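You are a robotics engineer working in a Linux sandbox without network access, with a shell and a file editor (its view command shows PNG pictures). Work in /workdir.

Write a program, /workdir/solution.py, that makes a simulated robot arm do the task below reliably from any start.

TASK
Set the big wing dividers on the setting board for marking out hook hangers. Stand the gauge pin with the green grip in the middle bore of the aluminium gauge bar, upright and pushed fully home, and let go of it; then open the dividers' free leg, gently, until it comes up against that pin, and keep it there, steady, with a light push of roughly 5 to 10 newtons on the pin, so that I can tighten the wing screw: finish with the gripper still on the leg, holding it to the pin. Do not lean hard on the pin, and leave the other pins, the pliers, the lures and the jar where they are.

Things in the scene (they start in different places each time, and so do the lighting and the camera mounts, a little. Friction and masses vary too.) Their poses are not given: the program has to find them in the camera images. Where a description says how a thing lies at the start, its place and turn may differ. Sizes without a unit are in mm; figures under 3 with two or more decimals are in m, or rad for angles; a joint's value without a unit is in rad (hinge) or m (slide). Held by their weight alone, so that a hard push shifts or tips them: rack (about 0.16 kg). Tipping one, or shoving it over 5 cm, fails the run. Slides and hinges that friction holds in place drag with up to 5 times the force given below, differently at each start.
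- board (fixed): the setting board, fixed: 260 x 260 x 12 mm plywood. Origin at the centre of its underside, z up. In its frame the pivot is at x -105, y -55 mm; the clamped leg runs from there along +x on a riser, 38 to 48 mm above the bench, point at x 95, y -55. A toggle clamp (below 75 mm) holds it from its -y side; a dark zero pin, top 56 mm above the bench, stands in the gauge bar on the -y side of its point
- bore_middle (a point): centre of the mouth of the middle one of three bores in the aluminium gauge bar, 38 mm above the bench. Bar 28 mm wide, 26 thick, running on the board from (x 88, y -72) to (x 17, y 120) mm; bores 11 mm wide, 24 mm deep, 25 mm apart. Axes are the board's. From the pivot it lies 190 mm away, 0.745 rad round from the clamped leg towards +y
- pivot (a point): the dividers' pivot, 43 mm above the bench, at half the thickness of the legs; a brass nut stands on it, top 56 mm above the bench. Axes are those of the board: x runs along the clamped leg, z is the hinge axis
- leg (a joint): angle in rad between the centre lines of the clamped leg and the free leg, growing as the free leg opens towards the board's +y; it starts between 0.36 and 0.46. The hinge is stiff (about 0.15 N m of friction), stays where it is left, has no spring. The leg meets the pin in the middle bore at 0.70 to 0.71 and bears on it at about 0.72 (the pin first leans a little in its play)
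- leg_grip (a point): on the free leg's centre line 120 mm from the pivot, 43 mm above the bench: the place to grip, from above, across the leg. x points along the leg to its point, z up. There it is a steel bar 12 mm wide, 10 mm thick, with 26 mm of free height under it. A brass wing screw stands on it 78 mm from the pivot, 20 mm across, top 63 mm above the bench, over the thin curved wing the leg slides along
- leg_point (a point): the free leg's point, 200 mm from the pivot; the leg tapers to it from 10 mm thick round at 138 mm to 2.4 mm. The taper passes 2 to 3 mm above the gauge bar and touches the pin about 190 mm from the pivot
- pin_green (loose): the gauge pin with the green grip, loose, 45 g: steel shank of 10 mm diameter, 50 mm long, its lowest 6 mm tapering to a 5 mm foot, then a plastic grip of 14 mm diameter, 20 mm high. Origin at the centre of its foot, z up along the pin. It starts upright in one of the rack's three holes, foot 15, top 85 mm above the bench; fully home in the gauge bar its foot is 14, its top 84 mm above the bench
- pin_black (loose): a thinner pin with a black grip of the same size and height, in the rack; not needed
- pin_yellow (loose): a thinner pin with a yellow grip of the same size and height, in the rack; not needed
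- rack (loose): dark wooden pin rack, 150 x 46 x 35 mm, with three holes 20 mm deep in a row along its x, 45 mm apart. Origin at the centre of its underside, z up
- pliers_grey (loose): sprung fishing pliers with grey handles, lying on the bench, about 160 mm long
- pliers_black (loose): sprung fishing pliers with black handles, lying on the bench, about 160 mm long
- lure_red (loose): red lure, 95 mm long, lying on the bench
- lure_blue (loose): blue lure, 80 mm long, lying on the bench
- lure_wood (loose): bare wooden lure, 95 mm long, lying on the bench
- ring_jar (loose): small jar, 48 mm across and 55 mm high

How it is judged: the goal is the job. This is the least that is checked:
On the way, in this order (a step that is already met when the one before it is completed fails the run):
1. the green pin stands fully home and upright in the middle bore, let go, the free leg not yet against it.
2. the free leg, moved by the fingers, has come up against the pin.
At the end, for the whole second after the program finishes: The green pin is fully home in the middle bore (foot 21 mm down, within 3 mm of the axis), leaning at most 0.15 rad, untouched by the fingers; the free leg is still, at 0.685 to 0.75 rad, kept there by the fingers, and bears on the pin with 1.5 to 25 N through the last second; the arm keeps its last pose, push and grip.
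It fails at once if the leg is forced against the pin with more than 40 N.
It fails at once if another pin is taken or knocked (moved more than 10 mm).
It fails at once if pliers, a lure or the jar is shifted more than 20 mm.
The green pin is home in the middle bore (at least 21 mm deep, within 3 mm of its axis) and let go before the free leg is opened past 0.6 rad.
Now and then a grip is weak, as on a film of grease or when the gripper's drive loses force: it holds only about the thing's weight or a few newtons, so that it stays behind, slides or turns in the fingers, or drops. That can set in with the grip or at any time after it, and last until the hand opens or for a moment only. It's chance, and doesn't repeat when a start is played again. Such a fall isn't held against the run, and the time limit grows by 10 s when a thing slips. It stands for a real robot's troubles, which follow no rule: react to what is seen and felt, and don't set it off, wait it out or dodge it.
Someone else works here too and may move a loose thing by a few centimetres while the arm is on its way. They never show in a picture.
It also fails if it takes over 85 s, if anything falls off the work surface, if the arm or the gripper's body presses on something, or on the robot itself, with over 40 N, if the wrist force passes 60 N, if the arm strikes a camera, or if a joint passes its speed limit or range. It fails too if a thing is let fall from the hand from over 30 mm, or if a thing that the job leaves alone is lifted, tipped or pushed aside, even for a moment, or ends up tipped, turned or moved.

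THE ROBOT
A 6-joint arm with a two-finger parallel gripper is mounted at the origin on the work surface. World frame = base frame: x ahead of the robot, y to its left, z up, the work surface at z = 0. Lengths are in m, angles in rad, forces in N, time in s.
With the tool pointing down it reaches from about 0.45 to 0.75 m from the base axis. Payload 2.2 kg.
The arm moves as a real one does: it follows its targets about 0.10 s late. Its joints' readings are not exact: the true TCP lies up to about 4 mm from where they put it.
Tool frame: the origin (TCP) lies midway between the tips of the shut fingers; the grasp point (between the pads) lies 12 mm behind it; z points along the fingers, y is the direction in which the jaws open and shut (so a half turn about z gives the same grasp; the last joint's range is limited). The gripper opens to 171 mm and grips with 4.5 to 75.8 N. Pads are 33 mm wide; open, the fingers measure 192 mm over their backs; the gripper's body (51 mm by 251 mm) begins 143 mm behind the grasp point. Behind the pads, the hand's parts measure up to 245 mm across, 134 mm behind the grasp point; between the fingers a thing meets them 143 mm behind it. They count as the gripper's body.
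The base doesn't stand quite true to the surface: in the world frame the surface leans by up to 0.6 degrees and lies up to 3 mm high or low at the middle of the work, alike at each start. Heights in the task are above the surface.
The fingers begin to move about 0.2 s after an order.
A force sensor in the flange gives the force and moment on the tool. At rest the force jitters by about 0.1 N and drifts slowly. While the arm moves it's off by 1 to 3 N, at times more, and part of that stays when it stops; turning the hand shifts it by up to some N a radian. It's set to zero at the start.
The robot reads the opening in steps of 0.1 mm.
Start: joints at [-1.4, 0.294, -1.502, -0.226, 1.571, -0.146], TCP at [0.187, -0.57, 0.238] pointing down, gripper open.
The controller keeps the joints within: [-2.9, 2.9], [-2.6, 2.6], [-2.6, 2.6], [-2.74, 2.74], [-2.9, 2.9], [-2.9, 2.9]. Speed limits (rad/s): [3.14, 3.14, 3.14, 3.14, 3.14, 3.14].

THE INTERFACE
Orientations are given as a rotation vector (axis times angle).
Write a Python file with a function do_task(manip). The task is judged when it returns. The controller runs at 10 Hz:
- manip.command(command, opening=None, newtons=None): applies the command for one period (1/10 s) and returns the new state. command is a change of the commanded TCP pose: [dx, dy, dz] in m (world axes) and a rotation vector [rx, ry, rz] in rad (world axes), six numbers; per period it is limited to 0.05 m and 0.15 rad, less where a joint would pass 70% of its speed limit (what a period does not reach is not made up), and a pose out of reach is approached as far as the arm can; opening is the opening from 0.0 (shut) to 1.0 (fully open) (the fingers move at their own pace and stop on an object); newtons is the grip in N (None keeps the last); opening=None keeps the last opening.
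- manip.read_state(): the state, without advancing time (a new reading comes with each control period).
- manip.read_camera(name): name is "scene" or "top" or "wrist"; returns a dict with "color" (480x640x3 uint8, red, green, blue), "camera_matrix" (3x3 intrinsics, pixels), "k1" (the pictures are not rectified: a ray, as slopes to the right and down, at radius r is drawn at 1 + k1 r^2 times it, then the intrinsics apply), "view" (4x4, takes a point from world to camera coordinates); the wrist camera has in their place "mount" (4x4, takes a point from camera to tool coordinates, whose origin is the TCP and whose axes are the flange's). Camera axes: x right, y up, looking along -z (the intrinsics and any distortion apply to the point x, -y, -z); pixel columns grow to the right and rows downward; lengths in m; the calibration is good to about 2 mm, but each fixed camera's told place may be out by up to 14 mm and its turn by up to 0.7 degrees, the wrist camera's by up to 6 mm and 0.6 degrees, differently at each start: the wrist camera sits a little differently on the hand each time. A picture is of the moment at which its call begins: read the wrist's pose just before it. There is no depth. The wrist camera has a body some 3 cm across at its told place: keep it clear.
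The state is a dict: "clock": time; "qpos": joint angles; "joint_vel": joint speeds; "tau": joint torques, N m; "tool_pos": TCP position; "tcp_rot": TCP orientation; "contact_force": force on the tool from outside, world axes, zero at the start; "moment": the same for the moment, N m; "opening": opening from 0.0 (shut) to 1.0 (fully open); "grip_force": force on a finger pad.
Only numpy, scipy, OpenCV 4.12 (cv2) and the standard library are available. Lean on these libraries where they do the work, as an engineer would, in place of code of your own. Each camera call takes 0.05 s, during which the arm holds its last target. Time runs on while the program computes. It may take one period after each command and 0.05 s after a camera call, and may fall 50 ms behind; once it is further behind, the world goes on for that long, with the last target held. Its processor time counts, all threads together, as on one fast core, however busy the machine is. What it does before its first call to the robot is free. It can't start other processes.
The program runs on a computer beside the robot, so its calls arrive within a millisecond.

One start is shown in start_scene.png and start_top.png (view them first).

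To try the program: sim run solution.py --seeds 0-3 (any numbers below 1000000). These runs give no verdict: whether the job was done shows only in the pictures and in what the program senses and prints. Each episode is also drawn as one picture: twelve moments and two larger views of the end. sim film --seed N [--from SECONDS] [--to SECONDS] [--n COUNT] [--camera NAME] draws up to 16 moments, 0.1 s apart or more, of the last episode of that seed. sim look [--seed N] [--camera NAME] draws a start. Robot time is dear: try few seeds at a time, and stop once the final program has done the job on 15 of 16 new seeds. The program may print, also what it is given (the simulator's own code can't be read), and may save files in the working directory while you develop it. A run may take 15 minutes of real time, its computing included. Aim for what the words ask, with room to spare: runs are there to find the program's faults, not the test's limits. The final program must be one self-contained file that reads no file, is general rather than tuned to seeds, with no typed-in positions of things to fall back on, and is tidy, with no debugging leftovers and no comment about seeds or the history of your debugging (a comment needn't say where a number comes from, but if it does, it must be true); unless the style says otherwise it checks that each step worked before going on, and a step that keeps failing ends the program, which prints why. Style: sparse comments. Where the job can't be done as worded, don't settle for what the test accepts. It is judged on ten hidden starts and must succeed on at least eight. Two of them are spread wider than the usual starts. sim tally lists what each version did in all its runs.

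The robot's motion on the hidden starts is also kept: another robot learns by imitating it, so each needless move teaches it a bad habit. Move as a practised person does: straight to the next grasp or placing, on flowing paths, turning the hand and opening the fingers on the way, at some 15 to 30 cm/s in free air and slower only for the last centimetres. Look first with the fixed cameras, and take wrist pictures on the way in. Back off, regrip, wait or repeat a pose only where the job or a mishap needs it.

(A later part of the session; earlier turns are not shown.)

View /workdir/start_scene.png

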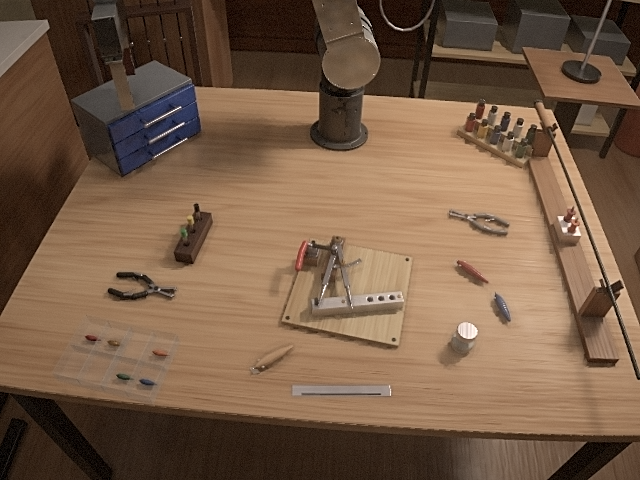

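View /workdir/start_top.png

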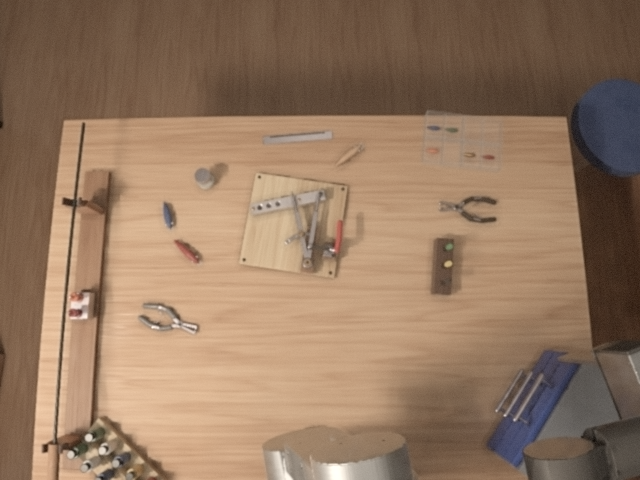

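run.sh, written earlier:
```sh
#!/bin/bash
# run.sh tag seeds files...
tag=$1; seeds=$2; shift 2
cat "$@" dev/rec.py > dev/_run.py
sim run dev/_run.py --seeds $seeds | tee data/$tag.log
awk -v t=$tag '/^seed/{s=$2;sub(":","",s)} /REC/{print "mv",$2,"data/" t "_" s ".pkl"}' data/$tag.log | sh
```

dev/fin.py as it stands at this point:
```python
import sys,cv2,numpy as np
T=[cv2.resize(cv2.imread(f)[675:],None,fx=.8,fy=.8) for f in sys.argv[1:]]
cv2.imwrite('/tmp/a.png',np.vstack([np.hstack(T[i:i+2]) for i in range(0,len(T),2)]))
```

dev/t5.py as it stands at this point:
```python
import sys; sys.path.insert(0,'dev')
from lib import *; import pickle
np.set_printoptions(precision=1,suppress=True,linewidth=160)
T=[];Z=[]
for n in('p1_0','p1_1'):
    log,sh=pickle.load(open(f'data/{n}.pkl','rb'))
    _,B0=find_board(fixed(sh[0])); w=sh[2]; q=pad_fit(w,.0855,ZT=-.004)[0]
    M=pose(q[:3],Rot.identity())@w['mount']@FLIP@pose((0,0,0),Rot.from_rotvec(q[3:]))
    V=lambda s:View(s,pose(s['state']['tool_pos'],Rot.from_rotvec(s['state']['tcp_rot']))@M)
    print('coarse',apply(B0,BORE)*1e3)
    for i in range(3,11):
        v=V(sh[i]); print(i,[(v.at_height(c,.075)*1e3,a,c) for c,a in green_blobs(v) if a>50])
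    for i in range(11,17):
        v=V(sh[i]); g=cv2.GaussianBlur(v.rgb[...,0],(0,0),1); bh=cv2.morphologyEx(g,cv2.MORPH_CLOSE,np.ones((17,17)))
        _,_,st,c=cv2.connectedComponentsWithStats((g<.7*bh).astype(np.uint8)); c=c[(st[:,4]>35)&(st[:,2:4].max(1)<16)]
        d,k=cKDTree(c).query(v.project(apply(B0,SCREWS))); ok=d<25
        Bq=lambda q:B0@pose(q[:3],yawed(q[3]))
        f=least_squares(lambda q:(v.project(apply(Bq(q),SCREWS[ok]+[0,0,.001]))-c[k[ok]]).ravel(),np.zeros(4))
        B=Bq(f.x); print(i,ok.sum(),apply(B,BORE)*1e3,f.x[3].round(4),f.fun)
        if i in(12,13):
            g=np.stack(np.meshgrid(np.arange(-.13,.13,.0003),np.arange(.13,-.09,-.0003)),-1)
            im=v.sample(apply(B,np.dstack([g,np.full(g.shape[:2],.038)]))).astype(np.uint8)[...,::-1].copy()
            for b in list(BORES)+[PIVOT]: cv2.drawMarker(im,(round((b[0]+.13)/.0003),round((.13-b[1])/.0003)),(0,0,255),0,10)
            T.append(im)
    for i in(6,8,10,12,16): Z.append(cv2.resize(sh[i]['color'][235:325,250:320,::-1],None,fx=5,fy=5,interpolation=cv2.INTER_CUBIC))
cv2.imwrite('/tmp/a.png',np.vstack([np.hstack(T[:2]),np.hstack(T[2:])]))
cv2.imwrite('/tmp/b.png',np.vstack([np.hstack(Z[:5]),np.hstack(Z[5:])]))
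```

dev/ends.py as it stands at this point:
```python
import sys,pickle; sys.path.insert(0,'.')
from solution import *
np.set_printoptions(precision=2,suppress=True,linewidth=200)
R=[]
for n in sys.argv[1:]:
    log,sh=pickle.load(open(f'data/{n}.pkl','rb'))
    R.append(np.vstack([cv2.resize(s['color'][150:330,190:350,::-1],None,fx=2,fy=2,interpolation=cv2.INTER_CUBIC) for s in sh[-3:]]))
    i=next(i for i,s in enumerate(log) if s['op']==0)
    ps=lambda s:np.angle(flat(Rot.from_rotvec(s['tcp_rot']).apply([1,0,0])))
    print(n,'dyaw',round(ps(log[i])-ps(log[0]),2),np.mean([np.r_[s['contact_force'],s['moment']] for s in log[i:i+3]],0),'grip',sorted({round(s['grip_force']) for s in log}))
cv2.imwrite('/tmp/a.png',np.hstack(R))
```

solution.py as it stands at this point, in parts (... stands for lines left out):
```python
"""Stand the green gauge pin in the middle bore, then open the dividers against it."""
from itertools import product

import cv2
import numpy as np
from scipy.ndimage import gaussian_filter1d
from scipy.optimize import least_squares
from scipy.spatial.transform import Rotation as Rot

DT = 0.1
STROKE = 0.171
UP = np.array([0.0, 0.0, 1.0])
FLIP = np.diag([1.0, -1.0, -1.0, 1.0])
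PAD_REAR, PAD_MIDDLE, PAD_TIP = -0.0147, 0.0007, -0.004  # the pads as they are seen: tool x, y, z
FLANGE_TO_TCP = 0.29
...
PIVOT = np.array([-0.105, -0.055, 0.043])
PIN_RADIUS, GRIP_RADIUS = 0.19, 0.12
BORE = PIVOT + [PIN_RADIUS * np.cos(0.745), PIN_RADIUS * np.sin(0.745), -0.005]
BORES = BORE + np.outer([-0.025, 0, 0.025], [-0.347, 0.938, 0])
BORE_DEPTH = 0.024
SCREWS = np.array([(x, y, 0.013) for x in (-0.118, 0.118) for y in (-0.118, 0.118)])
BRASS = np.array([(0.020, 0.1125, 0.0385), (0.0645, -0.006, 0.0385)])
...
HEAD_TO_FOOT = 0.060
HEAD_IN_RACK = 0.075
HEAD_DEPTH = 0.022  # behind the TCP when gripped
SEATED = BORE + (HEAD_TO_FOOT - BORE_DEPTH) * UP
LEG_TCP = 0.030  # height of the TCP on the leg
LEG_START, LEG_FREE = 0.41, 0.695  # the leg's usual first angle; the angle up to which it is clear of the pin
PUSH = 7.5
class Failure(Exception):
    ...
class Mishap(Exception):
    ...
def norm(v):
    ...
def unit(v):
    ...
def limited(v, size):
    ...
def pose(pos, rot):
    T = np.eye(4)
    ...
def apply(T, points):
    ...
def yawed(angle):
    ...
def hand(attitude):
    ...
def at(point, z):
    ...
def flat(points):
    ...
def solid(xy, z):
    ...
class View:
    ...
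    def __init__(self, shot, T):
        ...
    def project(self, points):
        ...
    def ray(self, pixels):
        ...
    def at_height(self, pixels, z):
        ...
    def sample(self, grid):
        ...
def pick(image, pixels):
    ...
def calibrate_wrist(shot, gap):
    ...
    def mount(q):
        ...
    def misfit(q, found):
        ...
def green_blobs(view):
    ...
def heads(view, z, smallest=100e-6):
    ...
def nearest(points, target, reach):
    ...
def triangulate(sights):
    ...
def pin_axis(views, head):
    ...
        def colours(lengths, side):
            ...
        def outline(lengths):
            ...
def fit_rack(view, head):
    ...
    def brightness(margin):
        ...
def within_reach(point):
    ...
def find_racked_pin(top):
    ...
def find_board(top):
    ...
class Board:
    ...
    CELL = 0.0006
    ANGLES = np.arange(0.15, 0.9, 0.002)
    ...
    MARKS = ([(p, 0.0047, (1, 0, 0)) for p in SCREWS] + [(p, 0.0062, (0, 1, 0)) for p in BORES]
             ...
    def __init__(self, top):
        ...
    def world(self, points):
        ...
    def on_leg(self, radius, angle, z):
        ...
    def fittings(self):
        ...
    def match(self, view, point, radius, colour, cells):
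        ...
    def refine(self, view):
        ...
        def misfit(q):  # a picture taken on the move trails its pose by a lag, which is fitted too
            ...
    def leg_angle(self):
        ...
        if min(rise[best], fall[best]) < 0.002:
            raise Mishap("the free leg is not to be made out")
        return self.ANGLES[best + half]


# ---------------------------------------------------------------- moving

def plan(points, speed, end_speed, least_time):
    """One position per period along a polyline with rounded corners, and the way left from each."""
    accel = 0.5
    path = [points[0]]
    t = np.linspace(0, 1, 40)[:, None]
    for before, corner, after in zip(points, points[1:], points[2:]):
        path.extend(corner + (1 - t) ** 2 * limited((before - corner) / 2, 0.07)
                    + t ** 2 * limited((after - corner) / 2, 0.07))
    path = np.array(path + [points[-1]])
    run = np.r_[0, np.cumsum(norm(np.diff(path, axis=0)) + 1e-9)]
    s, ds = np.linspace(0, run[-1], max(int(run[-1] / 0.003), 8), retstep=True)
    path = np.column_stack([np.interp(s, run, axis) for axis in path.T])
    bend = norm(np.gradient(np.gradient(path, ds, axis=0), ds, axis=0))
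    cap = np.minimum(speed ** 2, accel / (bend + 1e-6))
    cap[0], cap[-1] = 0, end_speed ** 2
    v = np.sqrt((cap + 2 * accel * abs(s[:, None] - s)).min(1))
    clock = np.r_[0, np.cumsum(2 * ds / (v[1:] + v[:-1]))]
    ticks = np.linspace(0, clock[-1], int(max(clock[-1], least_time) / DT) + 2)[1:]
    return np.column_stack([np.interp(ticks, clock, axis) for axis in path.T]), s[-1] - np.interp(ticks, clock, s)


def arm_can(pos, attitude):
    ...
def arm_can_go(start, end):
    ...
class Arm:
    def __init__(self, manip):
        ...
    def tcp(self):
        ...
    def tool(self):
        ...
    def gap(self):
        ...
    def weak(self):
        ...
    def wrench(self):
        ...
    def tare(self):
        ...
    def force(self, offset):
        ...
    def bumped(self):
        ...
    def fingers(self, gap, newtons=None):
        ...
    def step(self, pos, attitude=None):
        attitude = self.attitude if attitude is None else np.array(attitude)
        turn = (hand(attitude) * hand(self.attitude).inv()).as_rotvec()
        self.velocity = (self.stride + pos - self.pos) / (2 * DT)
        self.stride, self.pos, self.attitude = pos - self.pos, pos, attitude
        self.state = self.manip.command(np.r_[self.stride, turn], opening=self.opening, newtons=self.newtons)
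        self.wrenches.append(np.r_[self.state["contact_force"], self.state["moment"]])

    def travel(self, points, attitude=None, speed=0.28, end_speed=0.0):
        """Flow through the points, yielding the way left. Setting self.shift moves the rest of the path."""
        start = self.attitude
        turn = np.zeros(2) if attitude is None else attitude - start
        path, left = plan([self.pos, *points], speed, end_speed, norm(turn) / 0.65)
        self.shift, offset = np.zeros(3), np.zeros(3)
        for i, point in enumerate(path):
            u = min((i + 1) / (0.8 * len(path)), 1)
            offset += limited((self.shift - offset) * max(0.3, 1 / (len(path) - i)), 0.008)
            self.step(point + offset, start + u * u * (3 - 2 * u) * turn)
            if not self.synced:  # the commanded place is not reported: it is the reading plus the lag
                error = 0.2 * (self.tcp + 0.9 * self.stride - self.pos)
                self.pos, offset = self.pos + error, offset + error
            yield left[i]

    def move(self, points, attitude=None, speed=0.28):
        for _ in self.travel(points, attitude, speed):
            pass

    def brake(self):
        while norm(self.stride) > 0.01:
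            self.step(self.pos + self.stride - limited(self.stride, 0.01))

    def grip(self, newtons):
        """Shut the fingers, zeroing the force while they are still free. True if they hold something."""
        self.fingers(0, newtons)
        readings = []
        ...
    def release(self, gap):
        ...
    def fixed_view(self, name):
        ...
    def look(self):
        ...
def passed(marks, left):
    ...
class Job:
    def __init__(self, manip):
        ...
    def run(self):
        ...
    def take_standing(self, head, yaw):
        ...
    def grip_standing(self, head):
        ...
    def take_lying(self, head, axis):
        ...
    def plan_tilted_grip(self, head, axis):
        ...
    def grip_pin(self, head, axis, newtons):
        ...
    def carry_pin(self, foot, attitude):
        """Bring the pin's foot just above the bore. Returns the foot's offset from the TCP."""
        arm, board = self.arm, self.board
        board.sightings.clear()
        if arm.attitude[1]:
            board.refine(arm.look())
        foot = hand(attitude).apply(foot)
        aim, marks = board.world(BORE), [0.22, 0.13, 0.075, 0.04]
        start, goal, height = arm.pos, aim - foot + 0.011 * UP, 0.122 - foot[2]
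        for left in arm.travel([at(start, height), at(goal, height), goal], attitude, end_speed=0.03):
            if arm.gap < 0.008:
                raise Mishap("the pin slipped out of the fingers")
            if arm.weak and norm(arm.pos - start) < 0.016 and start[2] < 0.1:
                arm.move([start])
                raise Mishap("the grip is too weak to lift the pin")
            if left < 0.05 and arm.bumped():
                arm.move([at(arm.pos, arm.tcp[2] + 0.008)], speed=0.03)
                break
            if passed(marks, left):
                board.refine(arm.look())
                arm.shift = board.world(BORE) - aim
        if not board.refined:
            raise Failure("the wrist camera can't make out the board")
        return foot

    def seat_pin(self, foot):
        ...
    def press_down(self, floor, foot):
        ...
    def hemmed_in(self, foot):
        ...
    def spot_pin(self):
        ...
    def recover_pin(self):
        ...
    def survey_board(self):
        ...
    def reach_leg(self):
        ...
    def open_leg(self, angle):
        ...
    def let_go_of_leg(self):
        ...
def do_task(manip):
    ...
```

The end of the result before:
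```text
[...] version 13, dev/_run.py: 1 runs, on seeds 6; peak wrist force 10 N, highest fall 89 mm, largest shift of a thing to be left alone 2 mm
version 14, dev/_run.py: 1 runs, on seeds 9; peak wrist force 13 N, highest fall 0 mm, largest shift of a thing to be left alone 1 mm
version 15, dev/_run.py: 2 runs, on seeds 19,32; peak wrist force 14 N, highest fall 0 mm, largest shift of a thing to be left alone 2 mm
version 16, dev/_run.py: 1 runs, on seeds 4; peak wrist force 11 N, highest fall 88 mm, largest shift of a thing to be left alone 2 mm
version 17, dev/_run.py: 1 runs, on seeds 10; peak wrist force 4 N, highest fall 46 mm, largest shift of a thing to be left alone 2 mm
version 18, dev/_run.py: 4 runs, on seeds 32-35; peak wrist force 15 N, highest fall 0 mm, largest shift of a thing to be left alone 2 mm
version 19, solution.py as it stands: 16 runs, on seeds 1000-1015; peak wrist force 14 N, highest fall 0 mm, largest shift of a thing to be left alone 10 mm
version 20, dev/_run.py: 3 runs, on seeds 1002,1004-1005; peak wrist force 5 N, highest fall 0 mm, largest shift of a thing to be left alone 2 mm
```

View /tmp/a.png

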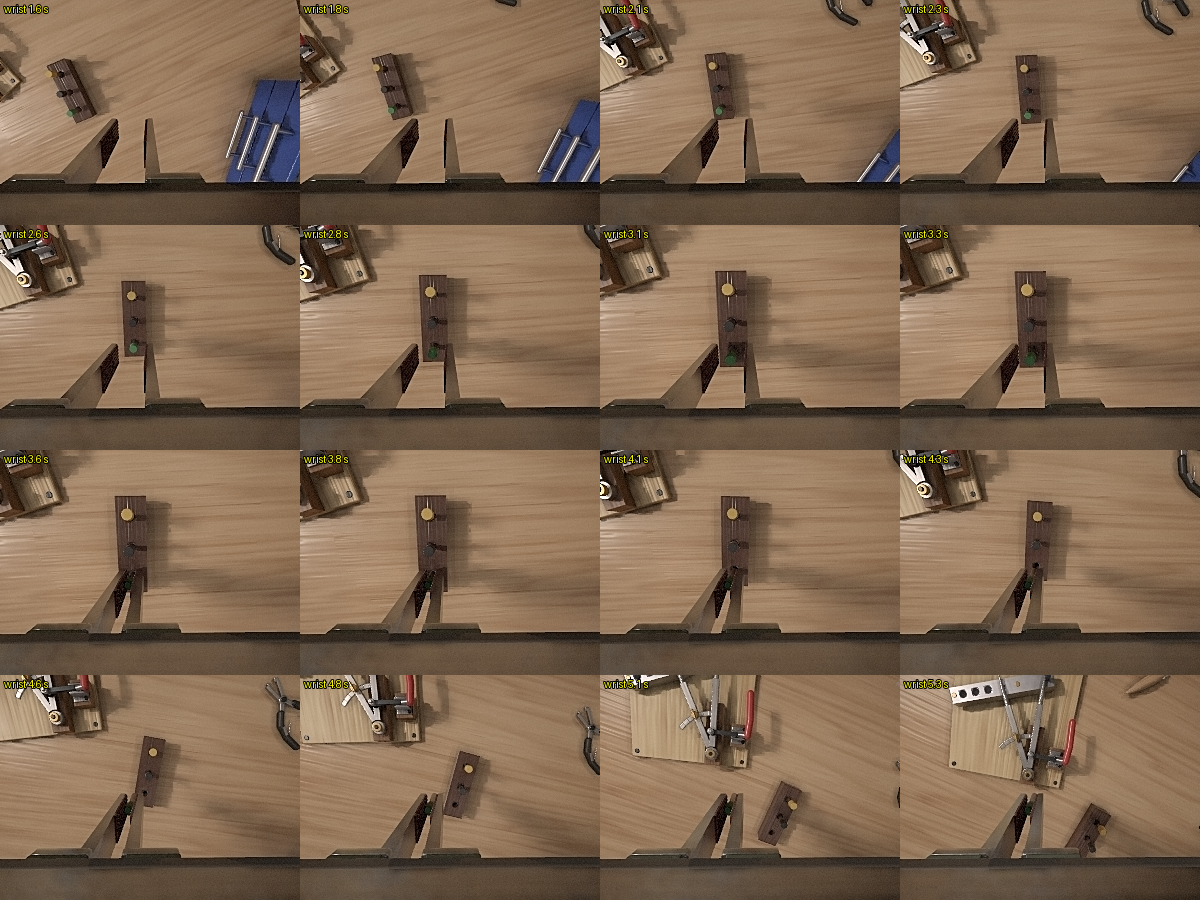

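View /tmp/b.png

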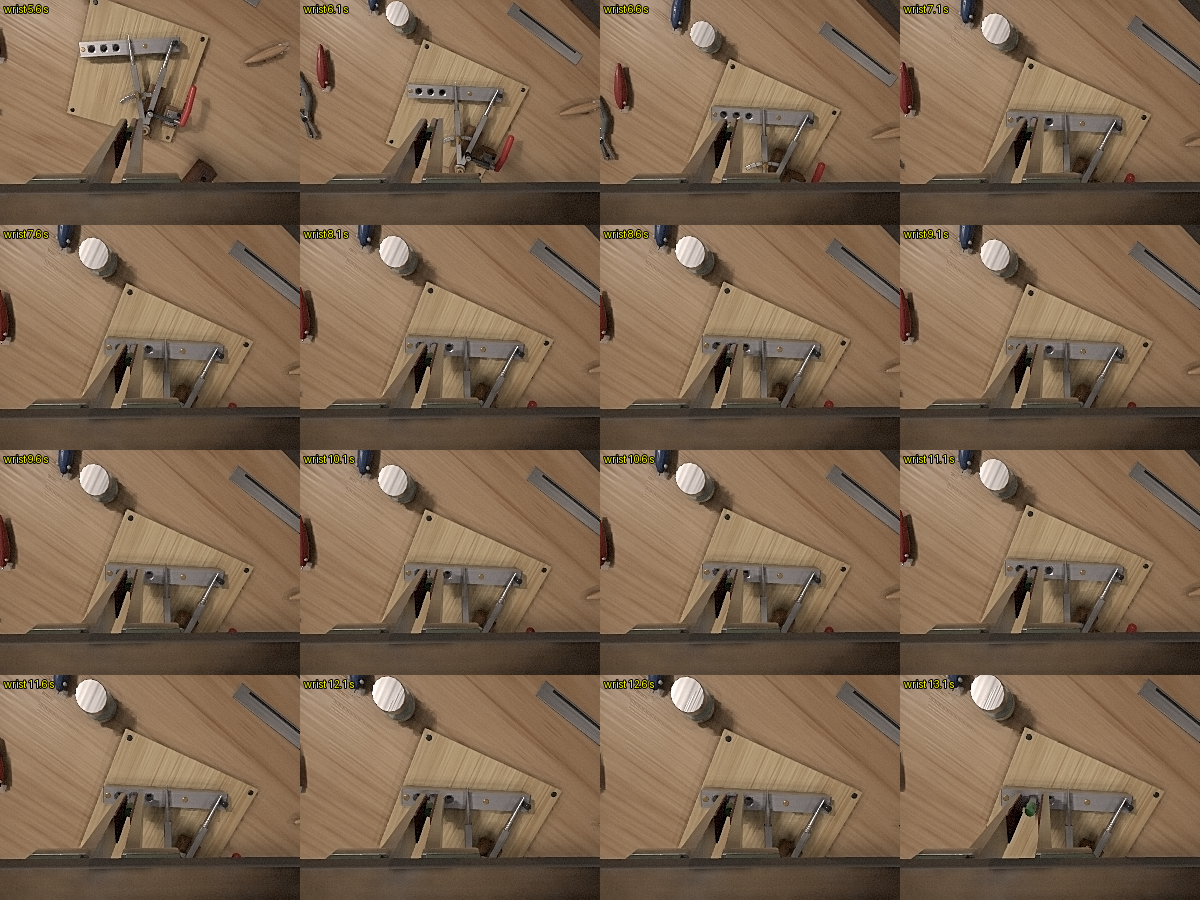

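```bash
cd /workdir; mkdir -p fr; for s in $(seq 1000 1015); do for t in 0.1 13.5; do f=$(sim film --seed $s --from $t --to $t --n 1 --camera scene | grep -o '/workdir.*png'); cp $f fr/${s}_$t.png; done; done; python3 - <<'E'
import cv2,numpy as np
T=[]
for s in range(1000,1016):
    a,b=(cv2.imread(f'/workdir/fr/{s}_{t}.png') for t in(0.1,13.5)); 
    if s==1000: print(a.shape)
    a,b=(cv2.resize(x,(640,480)) if x.shape[1]<2*x.shape[0] else cv2.resize(x[:,:x.shape[0]*4//3],(640,480)) for x in(a,b))
    d=np.dstack([a[...,1],a[...,1],b[...,1]])[150:400,70:550].copy(); cv2.putText(d,str(s),(5,20),0,.7,(255,255,255),2);T.append(d)
cv2.imwrite('/tmp/a.png',np.vstack([np.hstack(T[i:i+4]) for i in range(0,16,4)]))
E
```

View /tmp/a.png

```text
(450, 1200, 3)
```

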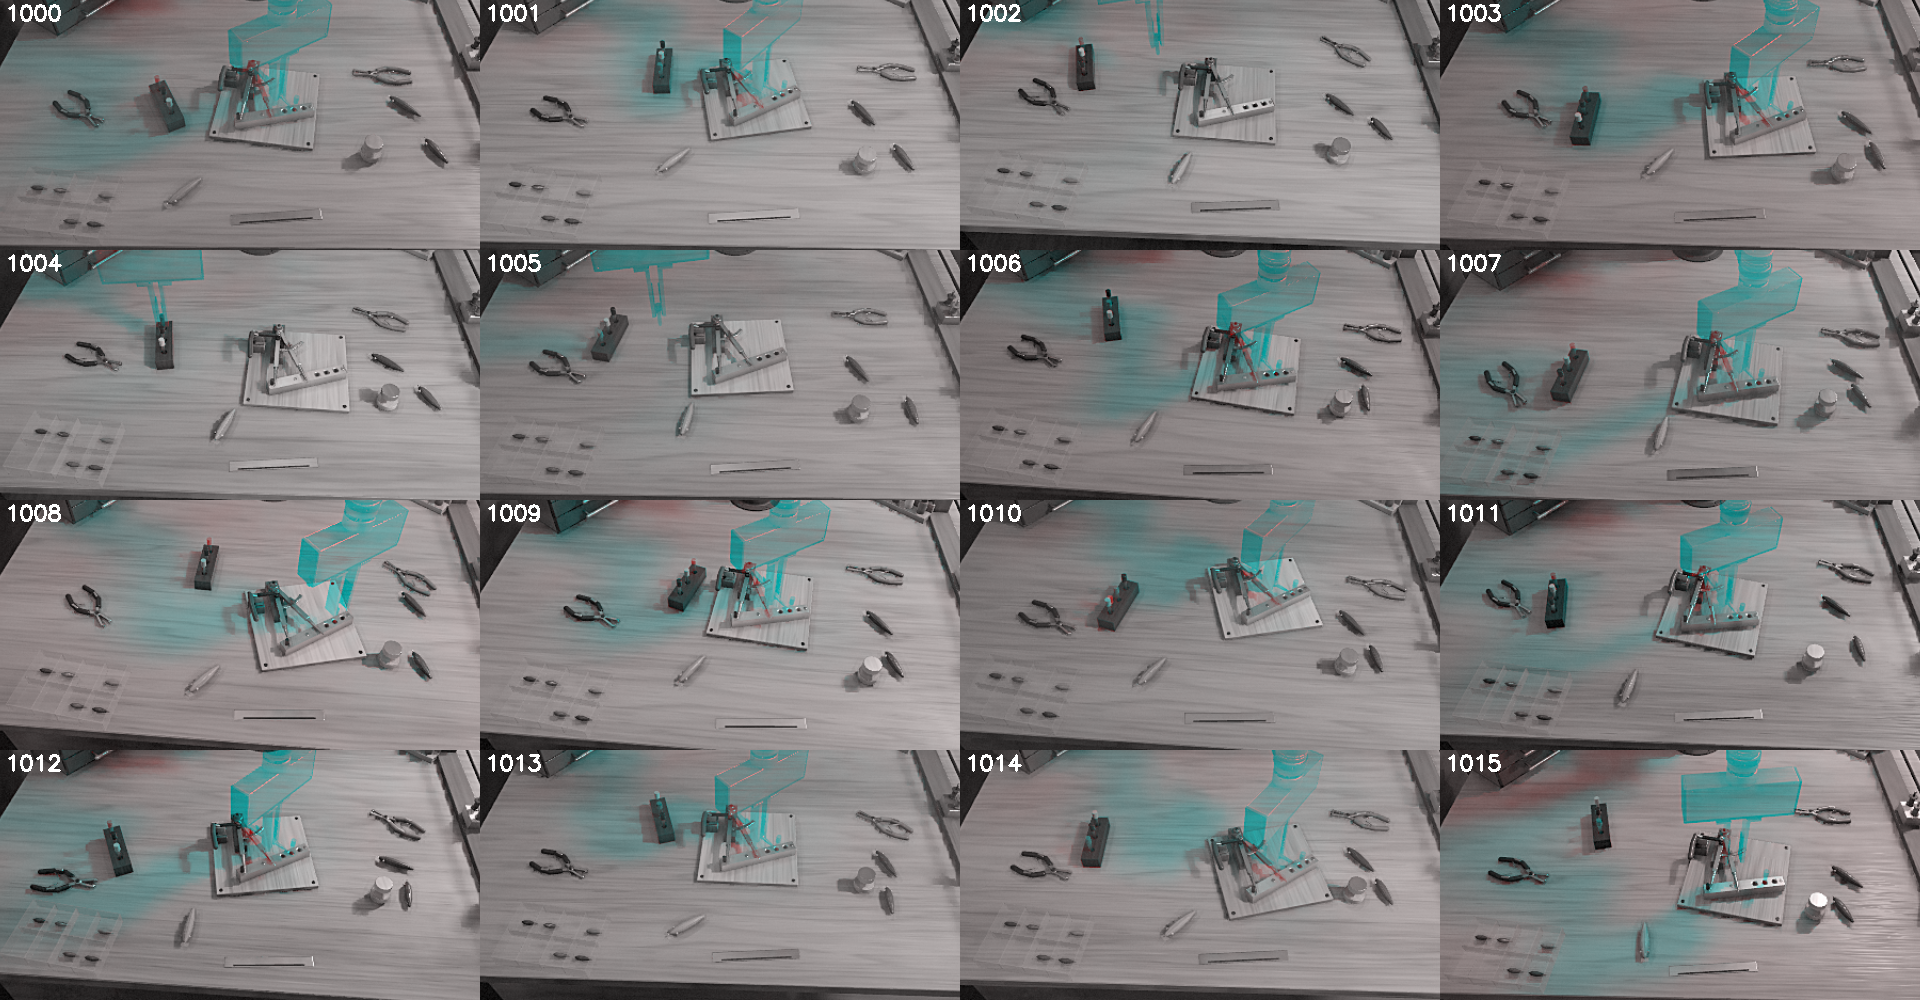

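```bash
cd /workdir; for t in 2.6 3.0 3.4 3.8; do f=$(sim film --seed 1010 --from $t --to $(python3 -c "print($t+.3)") --n 4 --camera wrist | grep -o '/workdir.*png'); cp $f fr/w_$t.png; done; python3 - <<'E'
import cv2,numpy as np
T=[]
for t in(2.6,3.0,3.4,3.8):
    a=cv2.imread(f'/workdir/fr/w_{t}.png')
    for k,(y,x) in enumerate(((0,0),(0,600),(450,0),(450,600))):
        c=cv2.resize(a[y+120:y+380,x+190:x+350],None,fx=1.5,fy=1.5); cv2.putText(c,f'{t+k/10:.1f}',(5,20),0,.7,(255,255,255),2); T.append(c)
cv2.imwrite('/tmp/a.png',np.vstack([np.hstack(T[:8]),np.hstack(T[8:])]))
E
```

View /tmp/a.png

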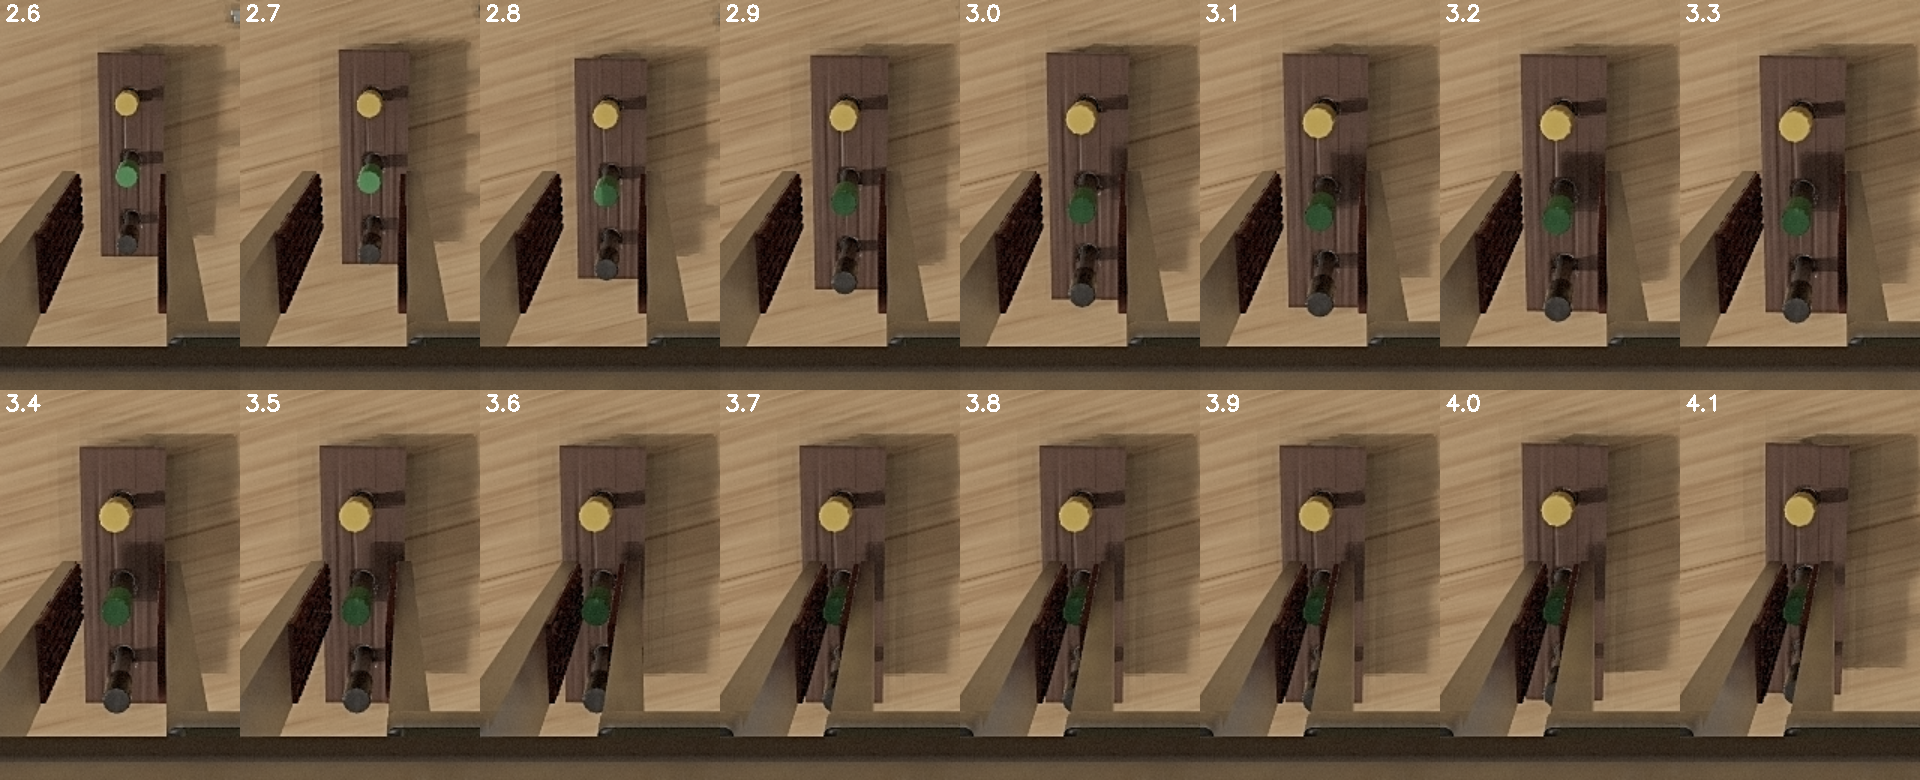

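```bash
cd /workdir; for c in wrist scene; do for t in 3.9 4.3; do f=$(sim film --seed 1010 --from $t --to $(python3 -c "print($t+.3)") --n 4 --camera $c | grep -o '/workdir.*png'); cp $f fr/${c}_$t.png; done; done; python3 - <<'E'
import cv2,numpy as np
T=[]
for cam in('wrist','scene'):
  for t in(3.9,4.3):
    a=cv2.imread(f'/workdir/fr/{cam}_{t}.png')
    for k,(y,x) in enumerate(((0,0),(0,600),(450,0),(450,600))):
        c=cv2.resize(a[y+120:y+380,x+190:x+350] if cam=='wrist' else a[y+150:y+280,x+175:x+255],(240,390),interpolation=cv2.INTER_CUBIC); cv2.putText(c,f'{t+k/10:.1f}',(5,20),0,.7,(255,255,255),2); T.append(c)
cv2.imwrite('/tmp/a.png',np.vstack([np.hstack(T[:8]),np.hstack(T[8:])]))
E
```

View /tmp/a.png

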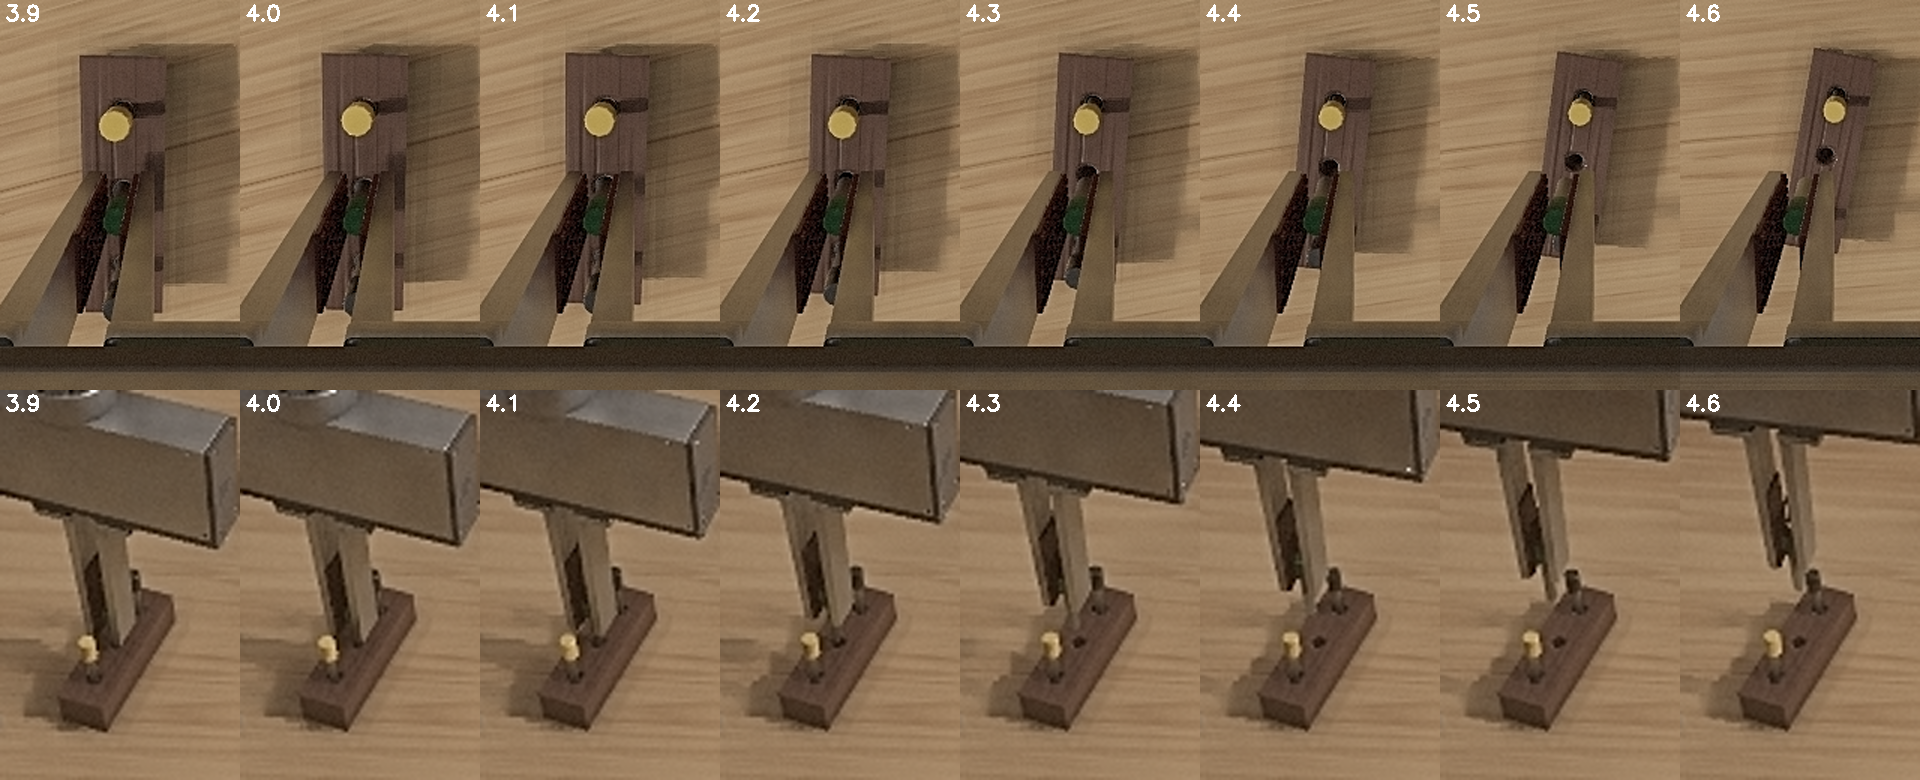

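```bash
cd /workdir; for s in $(seq 1000 1015); do f=$(sim film --seed $s --from 0 --to 0 --n 1 --camera top | grep -o '/workdir.*png'); cp $f fr/top_$s.png; done; python3 - <<'E'
import cv2,numpy as np,re
fs=re.findall(r'/workdir/pics/\S*png',open('/workdir/data/final1.log').read()+open('/workdir/data/final2.log').read())
T=[];Z=[]
for s,f in zip(range(1000,1016),fs):
    a=cv2.imread(f'/workdir/fr/top_{s}.png')[:450,:600]; b=cv2.imread(f)[675:,600:]
    d=np.clip(128+2.5*(b[...,1].astype(int)-a[...,1]),0,255).astype(np.uint8)[100:340,70:530].copy(); cv2.putText(d,str(s),(5,20),0,.7,255,2);T.append(d)
    B,G,R=cv2.split(cv2.GaussianBlur(a,(0,0),.8).astype(float)+5); g=np.minimum(G/R,G/B/1.1)[165:330,310:480]; y,x=np.unravel_index(g.argmax(),g.shape); y+=165;x+=310
    z=cv2.resize(np.hstack([i[y-50:y+50,x-28:x+28] for i in(a,b)]),None,fx=4,fy=4,interpolation=cv2.INTER_CUBIC); cv2.putText(z,str(s),(5,20),0,.7,(255,255,255),2);Z.append(z)
cv2.imwrite('/tmp/a.png',np.vstack([np.hstack(T[i:i+4]) for i in range(0,16,4)]))
cv2.imwrite('/tmp/b.png',np.vstack([np.hstack(Z[i:i+4]) for i in range(0,16,4)]))
E
```

View /tmp/a.png

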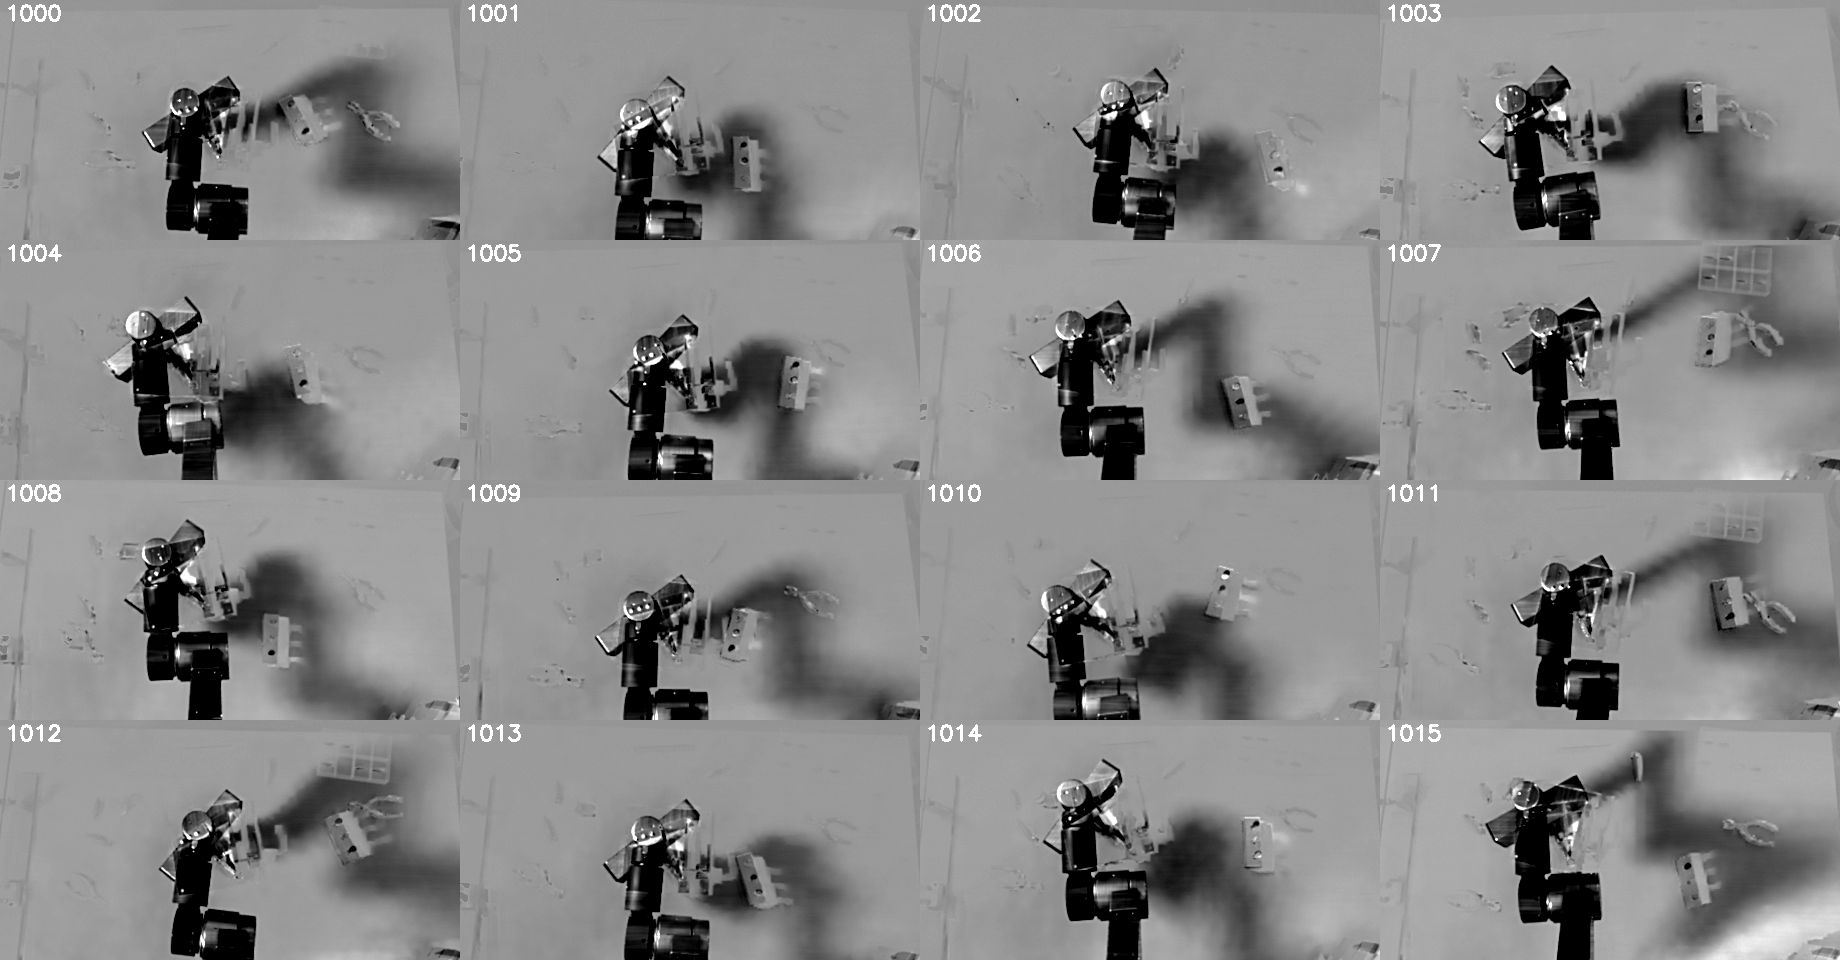

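```bash
cd /workdir; cp solution.py dev/v19.py; python3 - <<'E'
s=open('solution.py').read()
def rep(a,b):
    global s
    assert s.count(a)==1,a
    s=s.replace(a,b)
rep('''def plan(points, speed, end_speed, least_time):
    """One position per period along a polyline with rounded corners, and the way left from each."""
    accel = 0.5
''','''def plan(points, speed, end_speed, least_time, ease):
    """One position per period along a polyline with rounded corners, and the way left from each.

    Over the first `ease` metres it gathers speed so gently that the wrist does not flex.
    """
    accel, gentle = 0.5, 0.06
''')
rep("    cap[0], cap[-1] = 0, end_speed ** 2\n","    cap[s <= ease], cap[-1] = 2 * gentle * s[s <= ease], end_speed ** 2\n")
rep('''    return np.column_stack([np.interp(ticks, clock, axis) for axis in path.T]), s[-1] - np.interp(ticks, clock, s)
''','''    done = CubicHermiteSpline(clock, s, v)(ticks)
    return np.column_stack([np.interp(done, s, axis) for axis in path.T]), s[-1] - done
''')
rep("from scipy.ndimage","from scipy.interpolate import CubicHermiteSpline\nfrom scipy.ndimage")
rep("speed=0.28, end_speed=0.0):","speed=0.28, end_speed=0.0, ease=0.0):")
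rep("norm(turn) / 0.65)","norm(turn) / 0.65, ease)")
rep('''        for left in arm.travel([at(start, height), at(goal, height), goal], attitude, end_speed=0.03):
''','''        sunk = 0.019 if start[2] < 0.1 else 0.0  # how far the pin reaches into a hole
        for left in arm.travel([at(start, height), at(goal, height), goal], attitude, end_speed=0.03, ease=sunk):
''')
rep("norm(arm.pos - start) < 0.016 and start[2] < 0.1:\n                arm.move([start])","norm(arm.pos - start) < sunk:\n                arm.brake(0.001)\n                arm.move([start], speed=0.012)")
rep('''    def brake(self):
        while norm(self.stride) > 0.01:
            self.step(self.pos + self.stride - limited(self.stride, 0.01))''','''    def brake(self, per_period=0.01):
        while norm(self.stride) > per_period:
            self.step(self.pos + self.stride - limited(self.stride, per_period))''')
rep('''            if miss:
''','''            if miss:
                print("Mishap: the pin missed the bore.")
''')
open('solution.py','w').write(s)
E
cat > dev/t11.py <<'E'
import sys,pickle; sys.path.insert(0,'.')
from solution import *
np.set_printoptions(precision=1,suppress=True,linewidth=200,floatmode='fixed',sign=' ')
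for n in sys.argv[1:]:
    log,sh=pickle.load(open(f'data/{n}.pkl','rb')); M=calibrate_wrist(sh[0],.171)
    P=lambda s:pose(s['tool_pos'],Rot.from_rotvec(s['tcp_rot']))
    i=next(i for i,l in enumerate(log) if l['grip_force']>1); T=P(log[i-1]); out=n
    for s in [s for s in sh if s['name']=='wrist' and s['state']['clock']<log[i]['clock']][-3:]:
        h=nearest(heads(View(s,P(s['state'])@M),.075),T[:3,3],.05); out+=f" {None if h is None else apply(np.linalg.inv(T),h)[:2]*1e3}"
    lat=lambda a,b:P(a)[:3,:2].T@np.cross(a['moment']-b['moment'],-UP)/.32
    out+=f" closeF {lat(log[i+1],log[i-1])}"
    up=[l for l in log[i:i+30] if l['tool_pos'][2]<T[2,3]+.016]; out+=f" sway {max(abs(flat(l['tool_pos']-T[:3,3])) for l in up)*1e3:.1f}"
    j=next(j for j in range(i+25,len(log)) if log[j]['tool_pos'][2]<.084 and abs(flat(log[j]['tool_pos']-T[:3,3]))>.1); k=next(k for k in range(j,len(log)) if log[k]['tool_pos'][2]<.068)
    print(out,'insF',lat(log[k],log[j]),k-j)
E
dev/run.sh h 1008-1010 solution.py | grep -v -e REC -e drawn; python3 dev/t11.py a_{4..9} g_{32..35} h_{1008..1010}; sim tally | tail -2
```

```text
seed 1008: ran (15.35 s)
  peaks (forces smoothed over 0.04 s; joint_speed as a share of its limit): {'wrist_N': 13.83, 'joint_speed': 0.32}
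  printed:
    Done: the leg is held to the pin with about 7.6 N.
seed 1009: ran (15.15 s)
  peaks (forces smoothed over 0.04 s; joint_speed as a share of its limit): {'wrist_N': 12.33, 'joint_speed': 0.29}
  printed:
    Done: the leg is held to the pin with about 7.3 N.
seed 1010: ran (15.45 s)
  peaks (forces smoothed over 0.04 s; joint_speed as a share of its limit): {'wrist_N': 11.85, 'joint_speed': 0.2}
  printed:
    Done: the leg is held to the pin with about 7.3 N.
3 run
a_4 [-0.8 -0.7] [-1.0 -0.4] [-0.9 -0.2] closeF [-0.1 -0.2] sway 3.0 insF [-0.1  1.0] 6
a_5 [-0.4 -0.3] [-0.4  0.0] [ 0.2  0.5] closeF [-0.0  0.1] sway 2.7 insF [ 0.4  0.5] 6
a_6 [-0.8 -0.2] [-0.9  0.1] [-0.6  0.5] closeF [-0.1  0.1] sway 3.0 insF [ 0.4  0.6] 6
a_7 [-0.3 -0.4] [-0.5 -0.2] [-0.0 -0.0] closeF [-0.1 -0.2] sway 2.9 insF [ 0.3  0.5] 5
a_8 [-0.1 -0.7] [-0.4  0.1] [-0.1  0.7] closeF [-0.1 -0.1] sway 2.8 insF [-0.4  0.7] 6
a_9 [ 0.3 -1.2] [-0.1 -0.0] [-0.4  0.5] closeF [ 0.0  0.1] sway 2.4 insF [-0.1  0.0] 6
g_32 [ 0.5 -1.4] [-0.3 -1.2] [-1.3 -0.7] closeF [-0.2 -0.8] sway 3.2 insF [ 1.5  1.7] 7
g_33 [-0.3 -1.9] [-0.6  0.0] [-0.5  0.8] closeF [-0.1 -0.2] sway 2.8 insF [ 0.3  0.5] 6
g_34 [-0.9 -1.2] [-0.8 -1.1] [-0.3 -1.0] closeF [-0.2 -0.7] sway 2.5 insF [ 0.0 -0.0] 7
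g_35 [-0.2 -0.4] [-0.3  0.1] [-0.4  0.4] closeF [-0.1 -0.3] sway 3.0 insF [ 0.0  0.4] 5
h_1008 [ 0.1 -0.6] [-0.2 -0.0] [-0.2  0.5] closeF [-0.1 -0.2] sway 2.1 insF [-0.0  0.6] 7
h_1009 [ 0.1 -0.5] [-0.5  0.0] [ 0.0  0.5] closeF [-0.2 -0.3] sway 1.8 insF [-0.0  0.3] 7
h_1010 [-0.1 -2.6] [-0.6 -0.2] [-1.2  0.6] closeF [-0.0 -0.0] sway 1.8 insF [ 0.7  0.4] 7
version 21, dev/_run.py: 3 runs, on seeds 1008-1010; peak wrist force 14 N, highest fall 0 mm, largest shift of a thing to be left alone 1 mm
The program as it stands hasn't run.
```

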